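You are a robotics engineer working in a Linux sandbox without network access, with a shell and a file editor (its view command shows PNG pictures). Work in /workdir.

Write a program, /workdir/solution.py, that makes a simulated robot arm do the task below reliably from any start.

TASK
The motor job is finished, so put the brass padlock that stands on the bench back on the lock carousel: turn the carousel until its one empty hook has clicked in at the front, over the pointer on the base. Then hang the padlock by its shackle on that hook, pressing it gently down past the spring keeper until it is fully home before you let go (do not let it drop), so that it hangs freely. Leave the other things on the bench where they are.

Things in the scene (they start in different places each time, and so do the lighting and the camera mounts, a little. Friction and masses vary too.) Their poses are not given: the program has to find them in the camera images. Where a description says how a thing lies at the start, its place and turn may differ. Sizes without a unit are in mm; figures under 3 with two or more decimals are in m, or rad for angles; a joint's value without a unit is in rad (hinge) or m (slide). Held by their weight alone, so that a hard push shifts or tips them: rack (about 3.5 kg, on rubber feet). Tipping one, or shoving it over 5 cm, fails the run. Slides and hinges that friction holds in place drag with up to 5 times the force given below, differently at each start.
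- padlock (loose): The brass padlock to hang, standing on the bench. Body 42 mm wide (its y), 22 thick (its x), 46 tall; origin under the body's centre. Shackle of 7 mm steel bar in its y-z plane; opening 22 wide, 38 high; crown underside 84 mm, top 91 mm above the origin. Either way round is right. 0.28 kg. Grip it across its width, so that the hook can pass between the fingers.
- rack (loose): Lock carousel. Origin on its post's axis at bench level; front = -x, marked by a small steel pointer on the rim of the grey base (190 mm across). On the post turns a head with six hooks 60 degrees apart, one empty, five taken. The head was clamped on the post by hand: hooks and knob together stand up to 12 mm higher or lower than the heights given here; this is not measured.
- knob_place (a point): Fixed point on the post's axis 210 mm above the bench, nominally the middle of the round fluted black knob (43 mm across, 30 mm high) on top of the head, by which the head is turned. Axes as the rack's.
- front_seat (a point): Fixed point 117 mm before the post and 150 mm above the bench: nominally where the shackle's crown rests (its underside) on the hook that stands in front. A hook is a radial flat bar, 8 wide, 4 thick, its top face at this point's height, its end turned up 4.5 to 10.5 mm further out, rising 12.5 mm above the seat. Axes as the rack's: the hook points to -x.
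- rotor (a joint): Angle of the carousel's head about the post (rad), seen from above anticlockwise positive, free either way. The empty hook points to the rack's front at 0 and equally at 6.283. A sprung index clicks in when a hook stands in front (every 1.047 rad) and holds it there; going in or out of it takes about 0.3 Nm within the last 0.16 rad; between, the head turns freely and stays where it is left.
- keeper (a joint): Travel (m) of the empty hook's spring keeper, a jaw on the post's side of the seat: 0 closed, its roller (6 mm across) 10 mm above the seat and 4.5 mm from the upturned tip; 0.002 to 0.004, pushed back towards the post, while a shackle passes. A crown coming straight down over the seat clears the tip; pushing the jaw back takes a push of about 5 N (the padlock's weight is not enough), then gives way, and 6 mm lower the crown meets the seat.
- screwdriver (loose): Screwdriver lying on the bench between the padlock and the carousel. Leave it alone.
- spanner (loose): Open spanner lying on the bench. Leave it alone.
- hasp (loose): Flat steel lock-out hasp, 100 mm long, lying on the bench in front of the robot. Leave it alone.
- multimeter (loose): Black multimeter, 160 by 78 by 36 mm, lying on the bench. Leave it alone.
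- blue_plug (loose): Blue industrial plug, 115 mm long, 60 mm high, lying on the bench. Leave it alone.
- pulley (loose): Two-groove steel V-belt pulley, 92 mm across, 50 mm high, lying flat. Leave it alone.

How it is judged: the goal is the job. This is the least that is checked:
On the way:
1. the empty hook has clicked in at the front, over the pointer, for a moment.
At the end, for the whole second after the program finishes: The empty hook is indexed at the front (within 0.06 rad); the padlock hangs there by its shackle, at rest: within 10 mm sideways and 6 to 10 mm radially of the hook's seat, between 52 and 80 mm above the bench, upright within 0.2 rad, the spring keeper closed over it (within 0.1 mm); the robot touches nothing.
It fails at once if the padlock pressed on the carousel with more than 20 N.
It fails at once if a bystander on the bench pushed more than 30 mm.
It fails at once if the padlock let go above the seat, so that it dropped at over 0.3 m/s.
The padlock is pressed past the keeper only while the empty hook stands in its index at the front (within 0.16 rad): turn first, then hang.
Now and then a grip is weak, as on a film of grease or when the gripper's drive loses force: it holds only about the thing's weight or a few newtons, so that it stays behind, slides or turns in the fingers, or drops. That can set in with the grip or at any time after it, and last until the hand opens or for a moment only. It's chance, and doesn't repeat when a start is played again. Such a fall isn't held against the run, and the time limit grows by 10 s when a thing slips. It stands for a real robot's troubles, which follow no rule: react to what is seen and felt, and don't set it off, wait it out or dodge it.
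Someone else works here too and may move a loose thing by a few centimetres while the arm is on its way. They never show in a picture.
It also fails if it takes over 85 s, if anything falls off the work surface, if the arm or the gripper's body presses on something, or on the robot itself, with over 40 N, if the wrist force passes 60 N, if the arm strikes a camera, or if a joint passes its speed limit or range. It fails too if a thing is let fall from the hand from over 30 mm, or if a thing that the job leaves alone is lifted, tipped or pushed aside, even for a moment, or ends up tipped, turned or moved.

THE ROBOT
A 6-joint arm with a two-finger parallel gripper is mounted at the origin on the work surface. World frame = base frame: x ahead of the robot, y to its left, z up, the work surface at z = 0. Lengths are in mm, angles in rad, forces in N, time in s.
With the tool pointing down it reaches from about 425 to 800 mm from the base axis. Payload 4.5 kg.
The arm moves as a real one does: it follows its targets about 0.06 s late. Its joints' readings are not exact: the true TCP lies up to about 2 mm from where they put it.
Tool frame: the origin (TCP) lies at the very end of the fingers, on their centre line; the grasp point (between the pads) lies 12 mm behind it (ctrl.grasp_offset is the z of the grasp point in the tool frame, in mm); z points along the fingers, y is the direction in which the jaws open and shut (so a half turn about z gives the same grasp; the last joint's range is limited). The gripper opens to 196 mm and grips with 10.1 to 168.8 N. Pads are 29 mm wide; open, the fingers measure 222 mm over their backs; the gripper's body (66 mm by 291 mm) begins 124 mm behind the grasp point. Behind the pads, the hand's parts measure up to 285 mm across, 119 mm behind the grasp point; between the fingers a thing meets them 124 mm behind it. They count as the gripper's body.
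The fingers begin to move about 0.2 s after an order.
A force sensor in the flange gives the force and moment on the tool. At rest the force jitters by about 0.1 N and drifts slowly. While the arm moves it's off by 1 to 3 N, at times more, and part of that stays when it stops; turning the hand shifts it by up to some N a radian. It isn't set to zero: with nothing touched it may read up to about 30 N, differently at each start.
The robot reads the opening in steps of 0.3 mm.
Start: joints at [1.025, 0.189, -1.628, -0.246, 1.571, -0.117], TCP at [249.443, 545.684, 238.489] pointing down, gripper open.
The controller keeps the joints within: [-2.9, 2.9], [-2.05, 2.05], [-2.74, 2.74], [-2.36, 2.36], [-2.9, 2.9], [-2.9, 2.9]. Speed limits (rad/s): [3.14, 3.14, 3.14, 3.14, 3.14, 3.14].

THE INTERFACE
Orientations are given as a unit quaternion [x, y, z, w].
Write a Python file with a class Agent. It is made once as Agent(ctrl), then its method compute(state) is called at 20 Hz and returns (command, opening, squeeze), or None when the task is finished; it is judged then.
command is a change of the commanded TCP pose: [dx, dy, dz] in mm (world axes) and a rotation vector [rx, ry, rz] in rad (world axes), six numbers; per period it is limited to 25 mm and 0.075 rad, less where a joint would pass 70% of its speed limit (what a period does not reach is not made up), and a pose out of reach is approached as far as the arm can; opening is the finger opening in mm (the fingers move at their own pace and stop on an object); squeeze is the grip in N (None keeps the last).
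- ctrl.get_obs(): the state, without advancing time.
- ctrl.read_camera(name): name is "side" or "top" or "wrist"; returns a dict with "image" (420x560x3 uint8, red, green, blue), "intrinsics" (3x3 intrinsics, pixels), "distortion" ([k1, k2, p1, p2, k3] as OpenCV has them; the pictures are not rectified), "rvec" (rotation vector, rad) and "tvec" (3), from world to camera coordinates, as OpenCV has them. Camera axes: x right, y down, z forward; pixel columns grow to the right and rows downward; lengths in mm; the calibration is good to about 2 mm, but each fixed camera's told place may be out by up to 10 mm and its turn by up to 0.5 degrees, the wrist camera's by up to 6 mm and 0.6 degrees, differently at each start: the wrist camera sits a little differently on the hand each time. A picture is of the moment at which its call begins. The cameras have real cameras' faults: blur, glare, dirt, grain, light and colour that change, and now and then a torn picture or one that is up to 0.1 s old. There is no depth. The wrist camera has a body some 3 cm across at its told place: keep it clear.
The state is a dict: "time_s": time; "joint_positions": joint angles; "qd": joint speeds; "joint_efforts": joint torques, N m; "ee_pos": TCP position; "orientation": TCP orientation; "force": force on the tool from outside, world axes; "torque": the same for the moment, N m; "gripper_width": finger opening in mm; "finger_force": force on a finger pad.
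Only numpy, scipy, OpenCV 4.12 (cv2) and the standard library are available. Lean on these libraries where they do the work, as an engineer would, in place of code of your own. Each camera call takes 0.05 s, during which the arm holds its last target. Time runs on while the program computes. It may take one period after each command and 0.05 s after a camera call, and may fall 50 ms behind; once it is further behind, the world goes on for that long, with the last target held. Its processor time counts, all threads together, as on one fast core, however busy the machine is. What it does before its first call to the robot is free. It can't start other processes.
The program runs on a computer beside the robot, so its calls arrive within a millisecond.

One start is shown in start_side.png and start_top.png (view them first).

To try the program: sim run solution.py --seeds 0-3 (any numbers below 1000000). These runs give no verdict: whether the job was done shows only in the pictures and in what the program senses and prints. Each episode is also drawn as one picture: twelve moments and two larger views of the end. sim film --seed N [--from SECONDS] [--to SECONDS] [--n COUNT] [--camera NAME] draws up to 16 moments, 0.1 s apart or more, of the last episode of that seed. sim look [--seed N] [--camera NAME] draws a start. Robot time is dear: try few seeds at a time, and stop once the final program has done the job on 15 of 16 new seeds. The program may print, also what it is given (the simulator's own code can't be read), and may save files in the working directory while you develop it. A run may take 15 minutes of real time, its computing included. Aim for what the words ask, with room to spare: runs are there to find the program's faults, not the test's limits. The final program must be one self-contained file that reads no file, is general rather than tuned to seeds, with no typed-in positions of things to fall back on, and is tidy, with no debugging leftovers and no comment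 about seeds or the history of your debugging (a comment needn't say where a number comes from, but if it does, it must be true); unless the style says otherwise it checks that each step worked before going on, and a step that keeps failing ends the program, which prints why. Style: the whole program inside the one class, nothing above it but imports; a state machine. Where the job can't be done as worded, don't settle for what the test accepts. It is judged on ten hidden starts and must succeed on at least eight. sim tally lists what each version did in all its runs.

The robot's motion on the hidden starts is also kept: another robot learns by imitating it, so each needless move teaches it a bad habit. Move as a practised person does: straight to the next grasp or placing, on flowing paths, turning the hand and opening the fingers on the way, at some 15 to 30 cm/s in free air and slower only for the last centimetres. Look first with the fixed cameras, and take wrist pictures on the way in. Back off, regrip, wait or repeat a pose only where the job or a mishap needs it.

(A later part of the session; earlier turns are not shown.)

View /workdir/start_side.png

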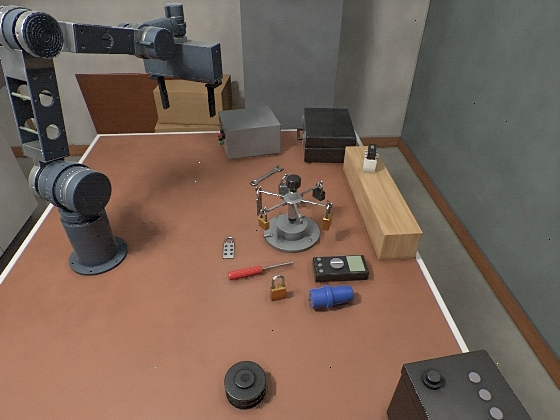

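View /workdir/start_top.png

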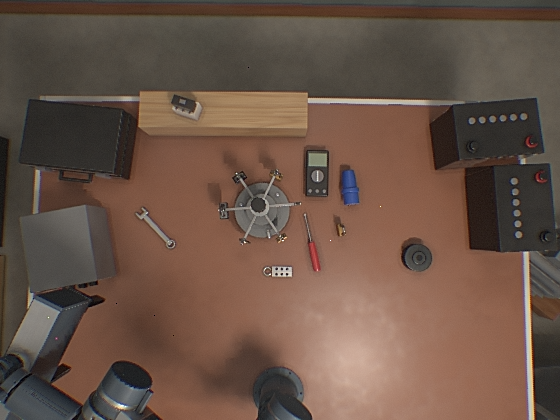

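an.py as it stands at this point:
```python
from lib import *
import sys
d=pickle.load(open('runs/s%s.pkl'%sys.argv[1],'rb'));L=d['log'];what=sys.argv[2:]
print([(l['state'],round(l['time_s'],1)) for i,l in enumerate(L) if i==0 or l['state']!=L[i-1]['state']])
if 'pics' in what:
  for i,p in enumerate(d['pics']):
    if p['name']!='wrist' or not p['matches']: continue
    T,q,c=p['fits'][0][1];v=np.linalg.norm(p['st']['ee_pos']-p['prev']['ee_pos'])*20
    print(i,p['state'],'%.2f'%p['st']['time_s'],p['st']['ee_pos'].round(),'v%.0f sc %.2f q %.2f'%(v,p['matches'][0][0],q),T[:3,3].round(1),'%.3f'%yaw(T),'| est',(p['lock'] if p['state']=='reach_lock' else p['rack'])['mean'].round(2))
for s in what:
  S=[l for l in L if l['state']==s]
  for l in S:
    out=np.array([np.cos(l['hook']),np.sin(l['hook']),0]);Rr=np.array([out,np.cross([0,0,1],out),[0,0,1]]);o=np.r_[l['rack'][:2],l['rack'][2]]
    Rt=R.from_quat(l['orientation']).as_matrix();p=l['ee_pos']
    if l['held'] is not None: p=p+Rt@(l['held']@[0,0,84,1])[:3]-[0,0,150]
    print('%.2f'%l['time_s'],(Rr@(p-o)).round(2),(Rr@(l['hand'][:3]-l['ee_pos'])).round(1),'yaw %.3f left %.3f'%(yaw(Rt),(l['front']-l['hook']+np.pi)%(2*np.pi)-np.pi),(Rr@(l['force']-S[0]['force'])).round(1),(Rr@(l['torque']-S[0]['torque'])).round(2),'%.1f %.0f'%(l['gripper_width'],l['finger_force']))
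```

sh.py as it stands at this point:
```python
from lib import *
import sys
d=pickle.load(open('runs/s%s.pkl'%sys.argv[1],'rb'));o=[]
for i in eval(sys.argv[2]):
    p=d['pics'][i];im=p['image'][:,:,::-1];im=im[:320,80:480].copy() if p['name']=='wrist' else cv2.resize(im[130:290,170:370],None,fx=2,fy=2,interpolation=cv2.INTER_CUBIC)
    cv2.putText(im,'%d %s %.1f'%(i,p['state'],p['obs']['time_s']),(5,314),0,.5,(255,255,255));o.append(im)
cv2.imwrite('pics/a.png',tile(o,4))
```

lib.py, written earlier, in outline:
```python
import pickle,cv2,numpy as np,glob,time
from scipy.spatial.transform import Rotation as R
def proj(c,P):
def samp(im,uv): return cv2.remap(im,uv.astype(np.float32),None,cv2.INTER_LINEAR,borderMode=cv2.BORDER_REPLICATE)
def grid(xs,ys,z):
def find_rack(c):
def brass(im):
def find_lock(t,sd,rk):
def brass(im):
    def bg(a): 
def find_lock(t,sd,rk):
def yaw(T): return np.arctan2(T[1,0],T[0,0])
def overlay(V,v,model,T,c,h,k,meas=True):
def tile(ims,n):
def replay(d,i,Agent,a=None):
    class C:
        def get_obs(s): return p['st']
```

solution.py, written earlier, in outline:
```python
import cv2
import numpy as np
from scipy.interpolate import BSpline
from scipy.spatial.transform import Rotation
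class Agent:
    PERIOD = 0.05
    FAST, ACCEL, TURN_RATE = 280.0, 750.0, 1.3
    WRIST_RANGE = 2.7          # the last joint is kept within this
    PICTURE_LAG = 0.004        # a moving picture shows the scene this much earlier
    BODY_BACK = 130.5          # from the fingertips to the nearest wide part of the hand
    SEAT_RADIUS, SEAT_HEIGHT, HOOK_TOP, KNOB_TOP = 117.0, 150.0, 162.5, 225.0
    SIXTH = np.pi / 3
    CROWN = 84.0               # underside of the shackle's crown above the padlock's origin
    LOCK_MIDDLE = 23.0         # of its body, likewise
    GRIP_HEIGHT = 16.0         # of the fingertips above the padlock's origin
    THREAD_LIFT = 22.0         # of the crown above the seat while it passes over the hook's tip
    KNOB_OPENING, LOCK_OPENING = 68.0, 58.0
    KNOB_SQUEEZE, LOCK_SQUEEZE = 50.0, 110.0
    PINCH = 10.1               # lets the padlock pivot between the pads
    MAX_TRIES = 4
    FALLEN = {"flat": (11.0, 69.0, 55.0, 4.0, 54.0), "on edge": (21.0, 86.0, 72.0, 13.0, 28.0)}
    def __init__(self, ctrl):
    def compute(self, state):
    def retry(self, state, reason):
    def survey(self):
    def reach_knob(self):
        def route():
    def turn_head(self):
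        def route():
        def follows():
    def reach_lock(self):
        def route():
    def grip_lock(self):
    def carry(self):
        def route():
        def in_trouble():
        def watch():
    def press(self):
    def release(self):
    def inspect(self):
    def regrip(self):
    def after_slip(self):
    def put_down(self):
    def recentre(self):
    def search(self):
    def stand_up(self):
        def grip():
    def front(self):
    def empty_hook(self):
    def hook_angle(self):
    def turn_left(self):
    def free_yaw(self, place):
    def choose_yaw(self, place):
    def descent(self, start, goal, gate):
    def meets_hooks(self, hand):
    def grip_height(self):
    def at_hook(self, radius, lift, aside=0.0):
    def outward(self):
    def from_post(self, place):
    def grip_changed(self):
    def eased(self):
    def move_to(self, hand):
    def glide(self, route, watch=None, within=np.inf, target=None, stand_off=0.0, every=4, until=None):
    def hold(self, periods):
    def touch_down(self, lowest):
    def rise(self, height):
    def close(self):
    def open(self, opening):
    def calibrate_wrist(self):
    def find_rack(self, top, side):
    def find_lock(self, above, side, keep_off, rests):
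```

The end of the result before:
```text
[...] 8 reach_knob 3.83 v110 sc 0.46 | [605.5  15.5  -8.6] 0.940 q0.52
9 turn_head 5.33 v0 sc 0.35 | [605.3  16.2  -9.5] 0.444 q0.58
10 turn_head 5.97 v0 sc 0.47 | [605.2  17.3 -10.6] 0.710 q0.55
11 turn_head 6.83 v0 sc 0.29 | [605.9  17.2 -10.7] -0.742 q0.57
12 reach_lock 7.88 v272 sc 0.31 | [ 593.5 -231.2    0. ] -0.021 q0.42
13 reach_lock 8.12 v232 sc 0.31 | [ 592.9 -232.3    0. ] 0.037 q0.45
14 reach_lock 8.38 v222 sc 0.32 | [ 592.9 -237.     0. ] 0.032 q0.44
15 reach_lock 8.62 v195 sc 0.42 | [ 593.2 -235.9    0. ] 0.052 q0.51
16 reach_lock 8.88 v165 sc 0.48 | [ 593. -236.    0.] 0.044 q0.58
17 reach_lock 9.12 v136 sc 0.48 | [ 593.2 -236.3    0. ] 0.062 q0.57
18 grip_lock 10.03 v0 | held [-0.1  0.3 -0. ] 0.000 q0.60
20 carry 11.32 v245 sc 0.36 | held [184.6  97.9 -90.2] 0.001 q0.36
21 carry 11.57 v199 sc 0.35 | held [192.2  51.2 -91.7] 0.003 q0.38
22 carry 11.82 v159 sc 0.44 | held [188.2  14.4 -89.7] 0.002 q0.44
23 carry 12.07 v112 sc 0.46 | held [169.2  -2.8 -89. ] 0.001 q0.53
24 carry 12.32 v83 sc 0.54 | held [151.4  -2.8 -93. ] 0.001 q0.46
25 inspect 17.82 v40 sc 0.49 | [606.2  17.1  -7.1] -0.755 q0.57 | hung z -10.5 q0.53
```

```bash
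cd /workdir; python3 an.py 135 press regrip| tail -62; python3 an.py 100 grip_lock carry press | awk 'NR<22 || (NR>60 && NR<125)'; python3 sh.py 100 "[3,6,8,12,17,18,19,20,22,23,24,25,26,27]"
```

View /workdir/pics/a.png

```text
13.82 [117.45  -0.17   8.71] [ 0.8  0.1 -2.2] yaw 0.305 left -0.005 [0.6 0.8 3.7] [ 0.09 -0.   -0.02] 41.7 27
13.88 [117.51  -0.21   8.03] [ 0.7  0.2 -2.1] yaw 0.305 left -0.005 [0.8 1.  3.7] [ 0.09  0.01 -0.01] 41.7 27
13.93 [117.62  -0.26   7.3 ] [ 0.6  0.2 -2. ] yaw 0.305 left -0.005 [0.2 1.4 2.6] [ 0.07  0.02 -0.01] 41.7 27
13.97 [117.77  -0.35   6.51] [ 0.4  0.3 -1.8] yaw 0.305 left -0.005 [0.3 0.8 1.7] [ 0.05  0.03 -0.01] 41.7 27
14.03 [117.97  -0.45   5.65] [ 0.2  0.5 -1.5] yaw 0.305 left -0.005 [0.7 1.1 0.3] [ 0.03  0.   -0.  ] 41.7 27
14.07 [118.12  -0.53   4.86] [ 0.   0.6 -1.2] yaw 0.305 left -0.005 [ 0.5  1.2 -0.3] [ 0.   -0.04 -0.01] 41.7 27
14.12 [118.17  -0.49   4.26] [-0.1  0.5 -1.1] yaw 0.305 left -0.005 [1.  1.1 0.2] [ 0.13 -0.08 -0.01] 41.7 27
14.18 [118.03  -0.33   3.96] [ 0.1  0.3 -1.2] yaw 0.305 left -0.005 [0.8 1.7 1.3] [ 0.21 -0.07 -0.01] 41.7 27
14.22 [117.88  -0.23   3.69] [ 0.3  0.2 -1.3] yaw 0.305 left -0.005 [0.6 1.6 1.8] [ 0.24 -0.05 -0.02] 41.7 27
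14.28 [117.79  -0.19   3.38] [ 0.4  0.1 -1.4] yaw 0.305 left -0.005 [0.6 1.9 2.1] [ 0.24 -0.03 -0.02] 41.7 27
14.32 [117.78  -0.18   3.  ] [ 0.4  0.1 -1.4] yaw 0.305 left -0.005 [0.7 1.6 2. ] [ 0.19 -0.05 -0.01] 41.7 27
14.38 [117.69  -0.14   2.73] [ 0.5  0.1 -1.5] yaw 0.305 left -0.005 [0.9 1.2 4.4] [ 0.1  -0.14 -0.01] 41.7 27
14.43 [117.53  -0.05   2.6 ] [ 0.7 -0.  -1.7] yaw 0.305 left -0.005 [0.9 1.1 5.4] [ 0.13 -0.09 -0.02] 41.7 27
14.47 [117.45  -0.01   2.35] [ 0.8 -0.1 -1.8] yaw 0.305 left -0.005 [0.7 1.2 5.7] [ 0.11 -0.05 -0.02] 41.7 27
14.53 [117.49  -0.04   1.96] [ 0.7 -0.  -1.7] yaw 0.305 left -0.005 [0.8 1.1 5.9] [ 0.13 -0.07 -0.01] 41.7 27
14.57 [117.56  -0.07   1.52] [ 0.7  0.  -1.7] yaw 0.305 left -0.005 [0.5 1.  5.9] [ 0.15 -0.06 -0.01] 41.7 27
14.62 [117.63  -0.1    1.09] [ 0.6  0.1 -1.6] yaw 0.305 left -0.005 [0.3 1.2 5.7] [ 0.18 -0.05 -0.01] 41.7 27
14.68 [117.68  -0.13   0.67] [ 0.5  0.1 -1.5] yaw 0.305 left -0.005 [0.2 1.3 5.8] [ 0.21 -0.05 -0.01] 41.7 27
14.72 [117.71  -0.15   0.27] [ 0.5  0.1 -1.5] yaw 0.305 left -0.005 [0.4 1.2 5.6] [ 0.21 -0.05 -0.01] 41.7 27
14.78 [117.75  -0.17  -0.13] [ 0.4  0.1 -1.4] yaw 0.305 left -0.005 [0.5 1.1 5.7] [ 0.2  -0.04 -0.01] 41.7 27
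14.82 [117.78  -0.19  -0.53] [ 0.4  0.1 -1.4] yaw 0.305 left -0.005 [0.2 1.2 5.6] [ 0.2  -0.04 -0.01] 41.7 27
14.88 [117.81  -0.2   -0.91] [ 0.4  0.2 -1.3] yaw 0.305 left -0.005 [0.  1.2 5.4] [ 0.21 -0.03 -0.01] 41.7 27
14.93 [117.83  -0.21  -1.29] [ 0.3  0.2 -1.3] yaw 0.305 left -0.005 [0.4 1.4 5.1] [ 0.2  -0.03 -0.01] 41.7 27
14.97 [117.84  -0.22  -1.66] [ 0.3  0.2 -1.3] yaw 0.305 left -0.005 [0.1 1.1 5.2] [ 0.2  -0.04 -0.01] 41.7 27
15.03 [117.85  -0.22  -2.02] [ 0.3  0.2 -1.3] yaw 0.305 left -0.005 [-0.   1.1  5.9] [ 0.2  -0.03 -0.01] 41.7 27
15.07 [117.86  -0.23  -2.38] [ 0.3  0.2 -1.3] yaw 0.305 left -0.005 [-0.1  1.4  5.7] [ 0.21 -0.03 -0.01] 41.7 27
15.12 [117.86  -0.23  -2.73] [ 0.3  0.2 -1.3] yaw 0.305 left -0.005 [-0.   0.9  5.2] [ 0.2  -0.03 -0.01] 41.7 27
15.18 [117.87  -0.23  -3.09] [ 0.3  0.2 -1.2] yaw 0.305 left -0.005 [0.1 0.8 5.3] [ 0.2  -0.03 -0.01] 41.7 27
15.22 [117.87  -0.25  -3.45] [ 0.3  0.2 -1.2] yaw 0.305 left -0.005 [0.2 0.9 5.7] [ 0.2  -0.03 -0.01] 41.7 27
15.28 [117.86  -0.28  -3.8 ] [ 0.3  0.3 -1.2] yaw 0.305 left -0.005 [0.2 0.8 5.8] [ 0.2  -0.03 -0.02] 41.7 27
15.32 [117.85  -0.3   -4.16] [ 0.3  0.3 -1.2] yaw 0.305 left -0.005 [0.2 0.7 5.4] [ 0.21 -0.03 -0.02] 41.7 27
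15.38 [117.85  -0.31  -4.51] [ 0.3  0.3 -1.2] yaw 0.305 left -0.005 [0.  0.4 5.4] [ 0.21 -0.03 -0.01] 41.7 27
15.43 [117.85  -0.32  -4.86] [ 0.3  0.3 -1.2] yaw 0.305 left -0.005 [0.1 0.8 5.6] [ 0.21 -0.03 -0.02] 41.7 27
16.52 [118.27  -0.33  11.5 ] [ 0.3  0.3 -1.1] yaw 0.305 left -0.005 [0.6 0.8 1.8] [ 0.18 -0.02 -0.02] 41.4 110
16.57 [118.27  -0.33  11.5 ] [ 0.3  0.3 -1.7] yaw 0.305 left -0.005 [0.4 0.8 2. ] [ 0.15 -0.01 -0.02] 41.4 110
16.62 [118.09  -0.23  11.57] [ 0.5  0.2 -2.4] yaw 0.305 left -0.005 [ 1.  -0.   2.6] [ 0.06 -0.14 -0.01] 41.4 110
16.68 [117.83  -0.1   11.4 ] [ 0.9  0.1 -2.8] yaw 0.305 left -0.005 [1.4 0.2 4.3] [ 0.   -0.22 -0.02] 41.4 110
16.73 [117.58   0.04  11.12] [ 1.2 -0.1 -3.1] yaw 0.305 left -0.005 [ 2.3 -0.2  8.1] [-0.11 -0.46 -0.02] 41.4 110
16.77 [117.28   0.19  10.87] [ 1.5 -0.3 -3. ] yaw 0.305 left -0.005 [ 3.3 -0.9 12.3] [-0.23 -0.68 -0.02] 41.4 110
16.82 [117.     0.34  10.74] [ 1.9 -0.5 -2.7] yaw 0.305 left -0.005 [ 3.6 -0.7 14.6] [-0.21 -0.77 -0.01] 41.4 110
16.88 [116.87   0.43  10.76] [ 2.1 -0.6 -2.6] yaw 0.305 left -0.005 [ 3.6 -0.4 14.4] [-0.17 -0.7  -0.  ] 41.4 110
15.47 [117.84  -0.32  -5.21] [0.3 0.3 0. ] yaw 0.305 left -0.005 [0. 0. 0.] [0. 0. 0.] 41.7 27
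15.53 [117.86  -0.34  -5.4 ] [0.3 0.3 0.2] yaw 0.305 left -0.005 [ 0.2 -0.4 -0.5] [-0.07 -0.08 -0.01] 42.0 27
15.57 [118.02  -0.41  -5.5 ] [0.1 0.4 0.3] yaw 0.305 left -0.005 [0.  0.3 0.4] [ 0.01  0.06 -0.  ] 42.0 27
15.62 [118.21  -0.5   -5.67] [-0.1  0.5  0.5] yaw 0.305 left -0.005 [ 0.1  0.2 -0. ] [-0.01  0.04 -0.  ] 42.0 27
15.68 [118.28  -0.53  -5.74] [-0.2  0.6  0.5] yaw 0.305 left -0.005 [ 0.1  0.4 -0. ] [-0.01  0.06  0.  ] 42.0 27
15.72 [118.31  -0.54  -5.7 ] [-0.2  0.6  0.5] yaw 0.305 left -0.005 [-0.1  0.4 -0.8] [0.  0.1 0. ] 42.0 27
15.78 [118.39  -0.71  -5.79] [-0.3  0.8  0.6] yaw 0.305 left -0.005 [ 0.6 -0.7 -2.7] [-0.22 -0.    0.02] 46.8 0
15.82 [118.42  -0.75  -5.77] [-0.3  0.8  0.6] yaw 0.305 left -0.005 [ 0.4 -0.7 -2.7] [-0.2  -0.01  0.  ] 55.6 0
15.88 [118.19  -0.71   9.92] [0.3 0.8 1.1] yaw 0.305 left -0.005 [ 0.5 -0.7 -2.7] [-0.2  -0.01  0.  ] 61.0 0
15.93 [118.22  -0.67  10.21] [0.3 0.8 0.8] yaw 0.305 left -0.005 [ 0.3 -0.6 -3.4] [-0.21  0.03  0.  ] 62.9 0
15.97 [118.37  -0.59  10.85] [0.2 0.6 0.1] yaw 0.305 left -0.005 [ 0.6 -0.4 -2.5] [-0.2  -0.02  0.  ] 63.5 0
16.02 [118.38  -0.54  11.17] [ 0.2  0.6 -0.2] yaw 0.304 left -0.005 [ 0.6 -0.4 -2.3] [-0.2  -0.    0.01] 63.8 0
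16.07 [118.38  -0.53  11.26] [ 0.2  0.6 -0.3] yaw 0.304 left -0.005 [ 0.6 -0.4 -2.7] [-0.19 -0.01  0.  ] 63.8 0
16.12 [118.39  -0.52  11.28] [ 0.2  0.6 -0.3] yaw 0.304 left -0.005 [ 0.7 -0.8 -2.9] [-0.2  0.  -0. ] 63.8 0
16.18 [118.36  -0.5   11.32] [ 0.2  0.5 -0.3] yaw 0.304 left -0.005 [ 0.4 -0.5 -3. ] [-0.2   0.01  0.01] 64.1 0
16.23 [118.32  -0.48  11.37] [ 0.3  0.5 -0.4] yaw 0.304 left -0.005 [ 0.3 -1.  -2.8] [-0.2  0.   0. ] 64.1 0
16.27 [118.29  -0.46  11.41] [ 0.3  0.5 -0.4] yaw 0.304 left -0.005 [ 0.3 -0.7 -2.8] [-0.2  0.   0. ] 64.1 0
16.32 [118.27  -0.45  11.44] [ 0.3  0.5 -0.4] yaw 0.305 left -0.005 [ 0.5 -0.9 -3.1] [-0.2   0.01  0.01] 64.1 0
16.38 [118.26  -0.44  11.46] [ 0.3  0.5 -0.5] yaw 0.305 left -0.005 [ 0.5 -0.8 -3.1] [-0.2 -0.  -0. ] 59.1 0
16.43 [118.25  -0.43  11.48] [ 0.3  0.5 -0.5] yaw 0.305 left -0.005 [ 0.2 -0.7 -3.2] [-0.19  0.01 -0.01] 50.2 0
16.48 [118.26  -0.36  11.5 ] [ 0.3  0.4 -0.5] yaw 0.305 left -0.005 [-1.6 -2.4 -3.6] [-0.43  0.45 -0.01] 41.4 110
[('reach_knob', 0.0), ('turn_head', 4.5), ('reach_lock', 7.4), ('grip_lock', 9.9), ('carry', 10.3), ('press', 14.3), ('failed', 19.3)]
9.86 [ 70.2  214.99  54.91] [ 0.9  1.  -2.9] yaw 1.856 left 0.000 [0. 0. 0.] [0. 0. 0.] 58.1 0
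9.91 [ 70.44 215.03  53.45] [ 0.6  1.  -1.4] yaw 1.856 left 0.000 [ 0.3 -0.2  1. ] [-0.   -0.01 -0.  ] 58.1 0
9.96 [ 70.44 215.1   53.21] [ 0.6  0.9 -1.2] yaw 1.856 left 0.000 [ 0.5 -0.2  2.2] [-0.    0.01 -0.  ] 58.1 0
10.01 [ 70.31 215.17  53.29] [ 0.8  0.8 -1.3] yaw 1.855 left 0.000 [ 0.  -0.   2.3] [0.   0.01 0.  ] 58.1 0
10.06 [ 70.31 215.24  53.29] [ 0.8  0.8 -1.3] yaw 1.855 left 0.000 [0.  0.2 2.1] [ 0.    0.02 -0.  ] 58.1 0
10.11 [ 70.39 215.29  53.23] [ 0.7  0.7 -1.2] yaw 1.855 left 0.000 [-0.1  0.3  2.1] [0.01 0.02 0.01] 53.1 0
10.16 [ 70.47 215.33  53.17] [ 0.6  0.7 -1.1] yaw 1.855 left 0.000 [0.1 0.1 2.1] [ 0.    0.02 -0.01] 44.2 0
10.21 [ 70.56 215.38  53.06] [ 0.5  0.6 -1. ] yaw 1.855 left 0.000 [-0.5 -3.3  2. ] [-0.52 -0.02 -0.01] 34.8 106
10.26 [ 70.55 215.42  53.03] [ 0.5  0.6 -1. ] yaw 1.855 left 0.000 [0.4 0.2 3.1] [-0.06 -0.03  0.  ] 34.1 110
10.31 [ 70.26 215.94 -65.98] [0.5 0.6 0.9] yaw 1.855 left 0.000 [0. 0. 0.] [0. 0. 0.] 34.1 110
10.41 [ 70.36 215.96 -65.96] [0.4 0.5 4.6] yaw 1.854 left 0.000 [-2.9 -0.7 -2.8] [-0.04  0.57 -0.01] 34.1 110
10.46 [ 71.57 215.95 -65.47] [-0.9  0.5  9.7] yaw 1.854 left 0.000 [-0.5  0.1 -7.5] [ 0.06  0.14 -0.01] 34.1 110
10.51 [ 72.48 215.92 -62.71] [-1.9  0.6 14.5] yaw 1.854 left 0.000 [-1.3  0.6 -7.8] [0.05 0.1  0.  ] 34.1 110
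10.56 [ 72.57 215.92 -57.31] [-2.   0.6 18.5] yaw 1.854 left 0.000 [-1.6  0.4 -7.3] [ 0.06  0.19 -0.01] 34.1 110
10.66 [ 71.43 216.04 -47.15] [-0.7  0.5 19.6] yaw 1.854 left 0.000 [ -2.4  -0.  -10.2] [ 0.07  0.4  -0.01] 34.1 110
10.71 [ 72.4  215.97 -40.26] [-1.8  0.5 24.3] yaw 1.854 left 0.000 [ -0.1  -0.1 -10.5] [ 0.04  0.11 -0.01] 34.1 110
10.76 [ 72.47 215.96 -29.75] [-1.9  0.5 25.2] yaw 1.854 left 0.000 [ 0.4 -0.  -6.5] [ 0.05  0.16 -0.02] 34.1 110
10.81 [ 71.91 216.01 -17.74] [-1.3  0.5 24.5] yaw 1.854 left 0.000 [-1.2 -0.  -4.4] [ 0.05  0.25 -0.01] 34.1 110
10.86 [ 71.48 216.04  -5.81] [ 0.6 -0.6 23.5] yaw 1.854 left 0.000 [-1.7 -0.4 -5.4] [ 0.05  0.26 -0.01] 34.1 110
10.91 [ 71.56 216.03   5.73] [ 3.5 -2.9 16.8] yaw 1.849 left 0.000 [-2.1  0.7 -4.2] [0.16 0.37 0.02] 34.1 110
13.01 [190.02  29.66  21.67] [ -3.4 -16.9   0.3] yaw -0.349 left 0.081 [ 7.1  2.1 -5.7] [0.12 0.02 0.05] 34.1 110
13.06 [188.89  21.51  21.77] [ -5.2 -15.2   0.2] yaw -0.351 left 0.081 [ 6.8  1.5 -4.2] [-0.03  0.06  0.06] 34.1 110
13.11 [186.91  13.95  21.86] [ -7.8 -12.2   0.1] yaw -0.351 left 0.081 [ 6.9  0.7 -4.2] [-0.12  0.01  0.05] 34.1 110
13.21 [183.15   5.85  21.97] [-9.6 -5.9  0. ] yaw -0.351 left 0.081 [ 9.8  3.5 -5.4] [ 0.31 -0.25  0.06] 34.1 110
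13.26 [179.41   2.7   21.86] [-11.2  -2.7   0.1] yaw -0.351 left 0.081 [ 8.7  0.2 -5.5] [-0.14 -0.1   0.05] 34.1 110
13.31 [174.05   0.45  22.13] [-10.8  -0.5  -0.1] yaw -0.352 left 0.081 [ 6.9 -0.4 -5. ] [-0.22  0.14  0.06] 34.1 110
13.36 [169.67 -10.16  21.2 ] [-9.3  4.9  0.3] yaw -0.351 left 0.016 [ 6.1  0.1 -5.5] [-0.05  0.22  0.06] 34.1 110
13.46 [163.53  -9.15  21.43] [-5.3  7.   0.4] yaw -0.347 left 0.016 [ 8.2 -3.  -5.6] [-0.41 -0.15  0.03] 34.1 110
13.51 [160.56  -6.06  21.96] [-6.2  5.2 -0. ] yaw -0.330 left 0.016 [ 5.1  0.4 -5. ] [0.06 0.24 0.06] 34.1 110
13.56 [157.69  -3.21  22.4 ] [-7.4  2.9 -0.4] yaw -0.312 left 0.016 [ 6.3  1.6 -4.8] [0.23 0.02 0.06] 34.1 110
13.61 [154.08  -1.44  22.25] [-7.6  1.4 -0.4] yaw -0.298 left 0.015 [ 6.1  1.4 -5.1] [0.17 0.08 0.07] 34.1 110
13.71 [149.15  -0.57  22.4 ] [-6.2  0.5 -0.5] yaw -0.290 left 0.015 [ 8.2  0.7 -4.6] [ 0.04 -0.11  0.05] 34.1 110
13.76 [146.33  -0.46  22.35] [-6.8  0.4 -0.4] yaw -0.287 left 0.015 [ 6.6  0.7 -5.4] [0.06 0.06 0.07] 34.1 110
13.81 [142.79  -0.47  22.5 ] [-6.5  0.5 -0.5] yaw -0.286 left 0.015 [ 4.8  0.9 -5.4] [0.05 0.15 0.06] 34.1 110
13.86 [139.06  -0.37  22.27] [-5.9  0.4 -0.4] yaw -0.285 left 0.014 [ 5.   0.5 -5.2] [0.03 0.18 0.06] 34.1 110
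13.96 [135.19  -0.33  22.26] [-4.8  0.3 -0.3] yaw -0.285 left 0.014 [ 7.2  1.  -4.7] [ 0.04 -0.06  0.05] 34.1 110
14.01 [133.05  -0.32  22.25] [-5.5  0.3 -0.3] yaw -0.285 left 0.014 [ 6.6  1.  -5.2] [0.05 0.06 0.06] 34.1 110
14.06 [130.24  -0.38  22.42] [-5.3  0.4 -0.4] yaw -0.284 left 0.014 [ 5.9  0.6 -5.3] [0.03 0.15 0.06] 34.1 110
14.11 [127.4   -0.41  22.55] [-5.   0.4 -0.6] yaw -0.284 left 0.014 [ 5.6  0.5 -4.7] [0.03 0.17 0.06] 34.1 110
14.16 [124.72  -0.4   22.58] [-4.7  0.4 -0.6] yaw -0.284 left 0.014 [ 6.   1.1 -5.5] [0.04 0.16 0.06] 34.1 110
14.21 [122.2   -0.39  22.57] [-4.1  0.4 -0.6] yaw -0.284 left 0.014 [ 6.   1.  -5.5] [0.04 0.16 0.05] 34.1 110
14.26 [119.85  -0.37  22.54] [-1.8  0.4 -1.7] yaw -0.284 left 0.014 [0. 0. 0.] [0. 0. 0.] 34.1 110
14.31 [118.21  -0.34  22.34] [-0.1  0.3 -2.4] yaw -0.284 left 0.014 [0.9 0.5 3.9] [ 0.15 -0.26 -0.01] 34.1 110
14.36 [117.81  -0.36  21.6 ] [ 0.4  0.3 -2.3] yaw -0.284 left 0.014 [4.7 1.1 5. ] [ 0.29 -1.03 -0.01] 34.1 110
14.41 [117.56  -0.47  21.09] [ 0.7  0.5 -2.6] yaw -0.284 left 0.014 [5.9 1.2 7.7] [ 0.34 -1.38 -0.01] 34.1 110
14.46 [117.54  -0.57  20.56] [ 0.7  0.6 -3. ] yaw -0.284 left 0.014 [7.1 1.4 8.5] [ 0.32 -1.69 -0.01] 34.1 110
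14.51 [117.72  -0.64  19.71] [ 0.5  0.7 -3.3] yaw -0.284 left 0.014 [8.1 1.3 8.1] [ 0.23 -1.98 -0.01] 34.1 110
14.56 [118.07  -0.66  18.44] [ 0.1  0.7 -3.1] yaw -0.284 left 0.014 [8.5 0.7 5.9] [ 0.12 -2.13 -0.01] 34.1 110
14.61 [118.53  -0.59  16.85] [-0.4  0.6 -2.1] yaw -0.284 left 0.014 [ 8.7 -0.2  2.6] [ 0.05 -2.08 -0.02] 34.1 110
14.66 [118.96  -0.44  15.32] [-0.8  0.4 -1. ] yaw -0.284 left 0.014 [ 7.8  0.3 -0.1] [ 0.03 -1.85 -0.01] 34.1 110
14.71 [119.19  -0.34  14.29] [-1.1  0.3 -0.2] yaw -0.284 left 0.014 [ 6.8 -0.3 -1. ] [ 0.04 -1.59 -0.01] 34.1 110
14.76 [119.24  -0.33  13.79] [-1.2  0.3  0.2] yaw -0.284 left 0.014 [ 6.1 -0.5 -1.3] [ 0.02 -1.46 -0.01] 34.1 110
14.81 [119.2   -0.34  13.56] [-1.1  0.3  0.2] yaw -0.284 left 0.014 [ 6.  -0.5 -1.3] [ 0.03 -1.41 -0.01] 34.1 110
14.86 [119.17  -0.35  13.39] [-1.1  0.3  0.2] yaw -0.284 left 0.014 [ 6.2 -0.2 -1.2] [ 0.02 -1.39 -0.01] 34.1 110
14.91 [119.15  -0.35  13.21] [-1.1  0.4  0.2] yaw -0.284 left 0.014 [ 6.1 -0.4 -1.2] [ 0.02 -1.34 -0.01] 34.1 110
14.96 [119.14  -0.36  13.03] [-1.   0.4  0.2] yaw -0.284 left 0.014 [ 5.5 -0.3 -1.7] [ 0.02 -1.3  -0.01] 34.1 110
15.01 [119.13  -0.36  12.85] [-1.   0.4  0.3] yaw -0.284 left 0.014 [ 5.8 -0.3 -2. ] [ 0.03 -1.26 -0.01] 34.1 110
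15.06 [119.05  -0.39  12.79] [-1.   0.4  0.3] yaw -0.284 left 0.014 [ 5.8 -0.2 -2.1] [ 0.07 -1.27 -0.01] 34.1 110
15.11 [118.93  -0.43  12.82] [-0.8  0.4  0.2] yaw -0.284 left 0.014 [ 5.7  0.3 -2.4] [ 0.11 -1.31 -0.01] 34.1 110
15.16 [118.84  -0.47  12.84] [-0.7  0.5  0.1] yaw -0.284 left 0.014 [ 6.2  0.4 -2.5] [ 0.14 -1.34 -0.  ] 34.1 110
15.21 [118.81  -0.48  12.82] [-0.7  0.5  0.1] yaw -0.284 left 0.014 [ 5.8  0.3 -2.4] [ 0.11 -1.35 -0.  ] 34.1 110
15.26 [118.8   -0.49  12.79] [-0.7  0.5  0. ] yaw -0.284 left 0.014 [ 5.9  0.3 -2.5] [ 0.06 -1.36 -0.01] 34.1 110
15.31 [118.78  -0.49  12.75] [-0.6  0.5  0. ] yaw -0.284 left 0.014 [ 5.8 -0.2 -2.6] [ 0.04 -1.36 -0.  ] 34.1 110
15.36 [118.77  -0.5   12.72] [-0.6  0.5  0. ] yaw -0.284 left 0.014 [ 5.8 -0.  -2.6] [ 0.03 -1.35 -0.  ] 34.1 110
15.41 [118.77  -0.5   12.69] [-0.6  0.5  0. ] yaw -0.284 left 0.014 [ 5.9 -0.4 -2.4] [ 0.02 -1.33 -0.01] 34.1 110
15.46 [118.76  -0.5   12.66] [-0.6  0.5  0.1] yaw -0.284 left 0.014 [ 5.8 -0.4 -2.5] [ 0.03 -1.34 -0.01] 34.1 110
15.51 [118.76  -0.5   12.62] [-0.6  0.5  2. ] yaw -0.284 left 0.014 [ 5.9 -0.3 -2.7] [ 0.02 -1.32 -0.01] 34.1 110
15.61 [118.82  -0.48  12.6 ] [-0.4  0.5  5.7] yaw -0.284 left 0.014 [ 5.  -0.8 -3.7] [-0.07 -1.2  -0.  ] 34.1 110
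15.66 [119.4   -0.24  13.44] [-0.   0.2  8. ] yaw -0.284 left 0.014 [ 5.5 -0.1 -5.7] [ 0.01 -1.27 -0.02] 34.1 110
15.71 [119.77  -0.08  16.5 ] [0.6 0.1 5.5] yaw -0.284 left 0.014 [ 5.8  0.1 -1.4] [ 0.07 -1.46 -0.01] 34.1 110
15.76 [119.61  -0.25  20.34] [0.9 0.3 0.5] yaw -0.284 left 0.014 [3.5 0.3 3.9] [ 0.07 -0.78 -0.  ] 34.1 110
15.81 [119.26  -0.32  22.45] [ 1.3  0.3 -2.6] yaw -0.284 left 0.014 [ 0.4 -0.3  3.8] [ 0.01 -0.04  0.  ] 34.1 110
15.86 [119.27  -0.29  22.37] [ 1.3  0.3 -3.5] yaw -0.284 left 0.014 [ 0.8 -0.3  1.3] [ 0.06 -0.12 -0.01] 34.1 110
15.91 [119.31  -0.29  21.72] [ 1.3  0.3 -4. ] yaw -0.284 left 0.014 [ 1.2 -0.2  2.3] [ 0.13 -0.26 -0.  ] 34.1 110
15.96 [119.44  -0.31  20.7 ] [ 1.1  0.3 -4.1] yaw -0.284 left 0.014 [2.8 0.1 3.4] [ 0.14 -0.71 -0.01] 34.1 110
16.01 [119.65  -0.35  19.4 ] [ 0.9  0.4 -3.8] yaw -0.284 left 0.014 [ 4.4 -0.   4.3] [ 0.08 -1.09 -0.01] 34.1 110
16.06 [120.03  -0.31  17.88] [ 0.5  0.3 -3.2] yaw -0.284 left 0.014 [5.1 0.2 3. ] [ 0.04 -1.27 -0.01] 34.1 110
16.11 [120.4   -0.24  16.39] [ 0.1  0.2 -2.4] yaw -0.284 left 0.014 [4.3 0.1 1.8] [ 0.04 -1.02 -0.  ] 34.1 110
16.16 [120.44  -0.24  15.3 ] [ 0.1  0.2 -1.9] yaw -0.284 left 0.014 [ 3.3 -0.1  1. ] [ 0.02 -0.65 -0.  ] 34.1 110
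16.21 [120.41  -0.25  14.52] [ 0.1  0.2 -1.8] yaw -0.284 left 0.014 [ 2.5 -0.3  0.4] [ 0.01 -0.61 -0.01] 34.1 110
16.26 [120.42  -0.25  13.82] [ 0.1  0.2 -1.7] yaw -0.284 left 0.014 [ 2.5 -0.5  0.1] [ 0.02 -0.54 -0.  ] 34.1 110
16.31 [120.43  -0.24  13.18] [ 0.1  0.2 -1.6] yaw -0.284 left 0.014 [ 2.  -0.4 -0.3] [ 0.01 -0.46 -0.01] 34.1 110
16.36 [120.42  -0.25  12.57] [ 0.1  0.2 -1.6] yaw -0.284 left 0.014 [ 1.8 -0.6 -0.3] [ 0.02 -0.41 -0.  ] 34.1 110
16.41 [120.39  -0.25  11.99] [ 0.1  0.2 -1.6] yaw -0.284 left 0.014 [ 1.8 -0.4 -0.4] [ 0.02 -0.39 -0.  ] 34.1 110
```

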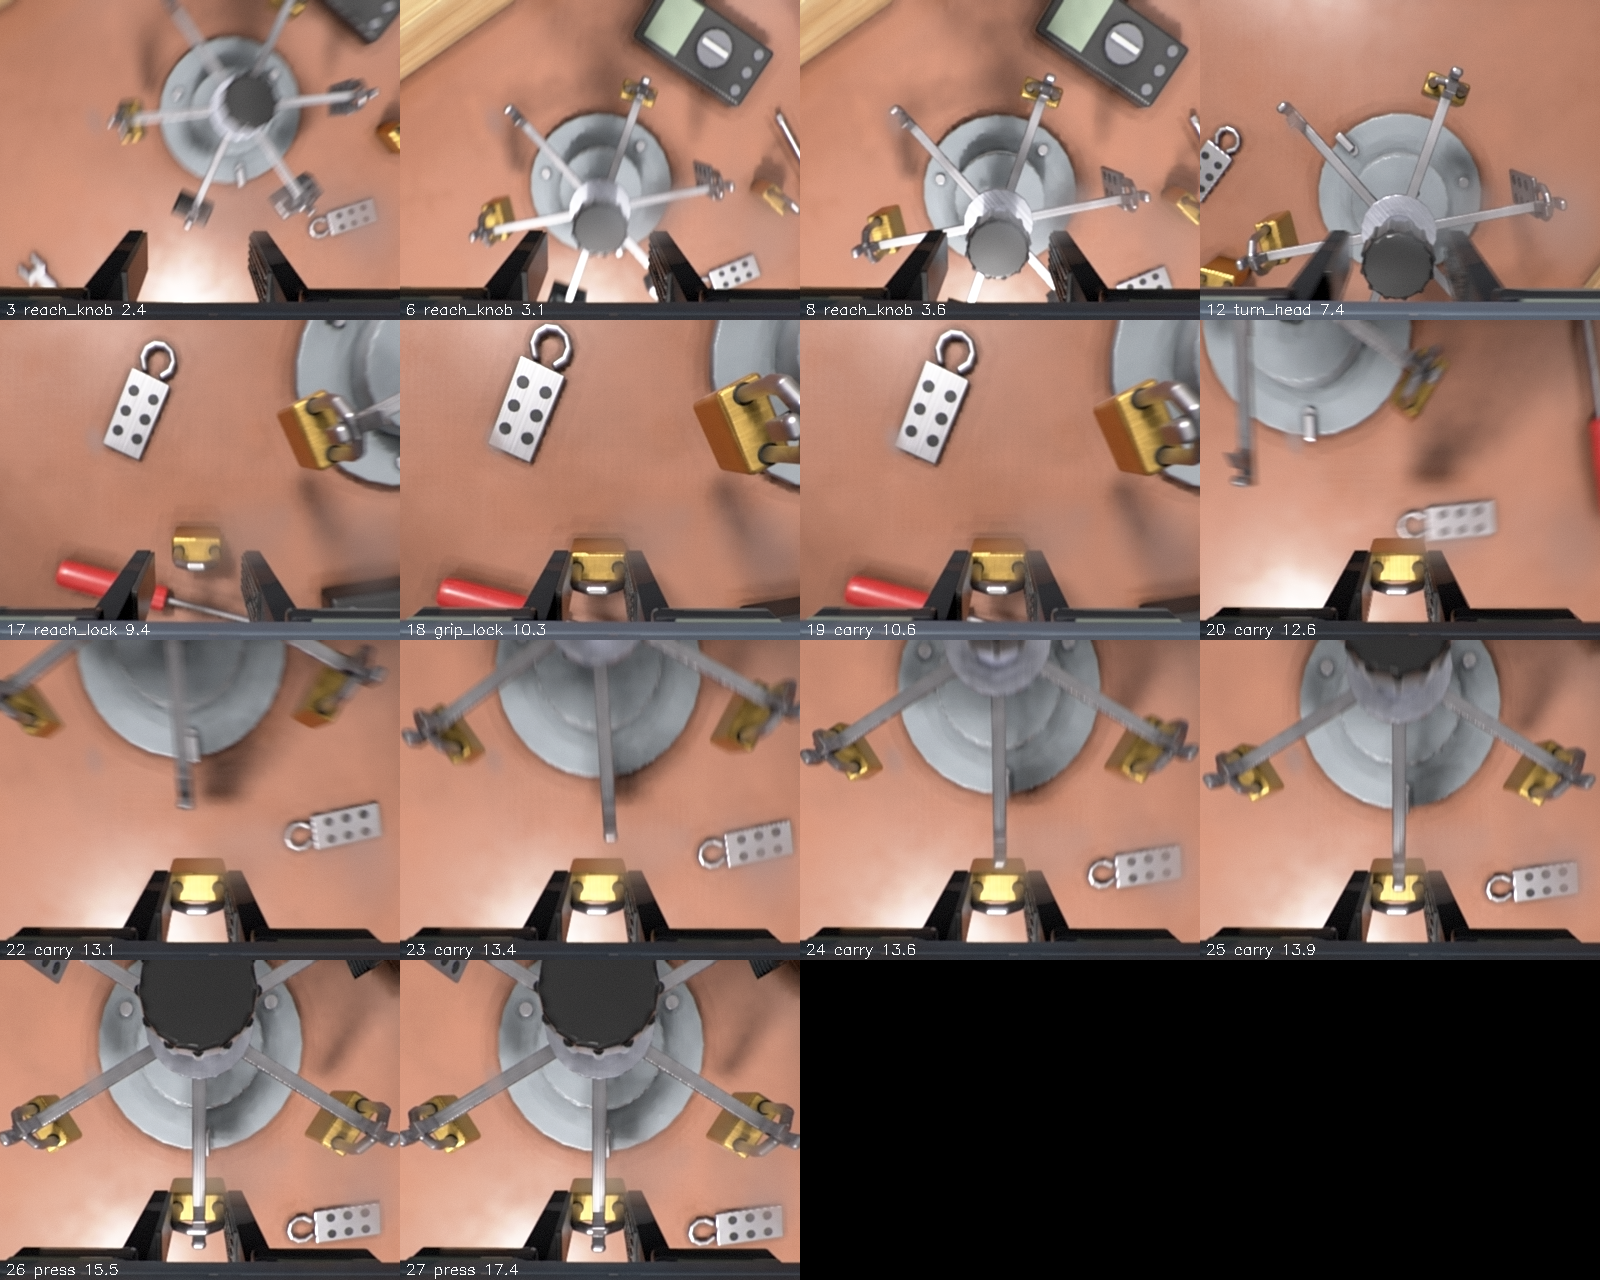

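```bash
cd /workdir; cat > t12.py <<'E'
from lib import *
from solution import Agent
d=pickle.load(open('runs/s100.pkl','rb'));o=[]
print(np.linalg.inv(d['mount']),[f[1][1] for f in d['pics'][0]['fits']])
for i in (8,12,25,26):
    a=replay(d,i,Agent);v=a.wrist_view();T=a.placed(a.rack['mean']);T,q,c=a.fit(v,a.head_model,T,(10,10,8,0,0,.1));print(i,T[:3,3],q,a.rack['mean'])
    m=np.vstack([a.head_model,a.base_model-np.r_[0,0,T[2,3],np.zeros(10)]])
    im=overlay(a,v,m,T,(280,150),200,2.2,False)[100:800]
    if a.held is not None:
        for u in a.outline(v,a.lock_models['standing'],v['tool']@a.held)[1]: cv2.circle(im,tuple(np.rint((u-[80,-50])*2.2-[0,100]).astype(int)),1,(255,0,0),-1)
    o.append(im)
cv2.imwrite('pics/a.png',tile(o,2))
L=pickle.load(open('runs/s135.pkl','rb'))['log'];print([(round(l['time_s'],2),round(l['finger_force']),l['state']) for i,l in enumerate(L) if abs(l['finger_force']-L[i-1]['finger_force'])>3])
E
python3 t12.py; sim film --seed 100 --from 13.5 --to 16.5 --n 4 --camera side
```

View /workdir/pics/a.png

```text
[[   0.005   -0.976   -0.218   82.364]
 [   1.       0.005   -0.001    1.86 ]
 [   0.002   -0.218    0.976 -245.501]
 [   0.       0.       0.       1.   ]] [np.float64(0.9493805892365315), np.float64(0.9456825271787602)]
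8 [615.437  77.413   0.757] 0.5325861929001843 [616.682  75.702  -0.47    0.166]
12 [615.314  78.55   15.351] 0.1714142585990622 [616.286  76.241  -0.021   2.228]
25 [617.328  77.781   4.493] 0.4671538975863281 [618.201  77.161   1.692   2.857]
26 [616.825  78.144   4.429] 0.6047464666240929 [618.035  77.447   2.033   2.858]
[(4.62, 5, 'reach_knob'), (4.67, 50, 'reach_knob'), (6.72, 0, 'turn_head'), (9.97, 110, 'grip_lock'), (12.53, 36, 'carry'), (12.57, 28, 'carry'), (15.78, 0, 'regrip'), (16.48, 110, 'regrip'), (17.18, 0, 'release')]
picture: /workdir/pics/part_0_100.png
```

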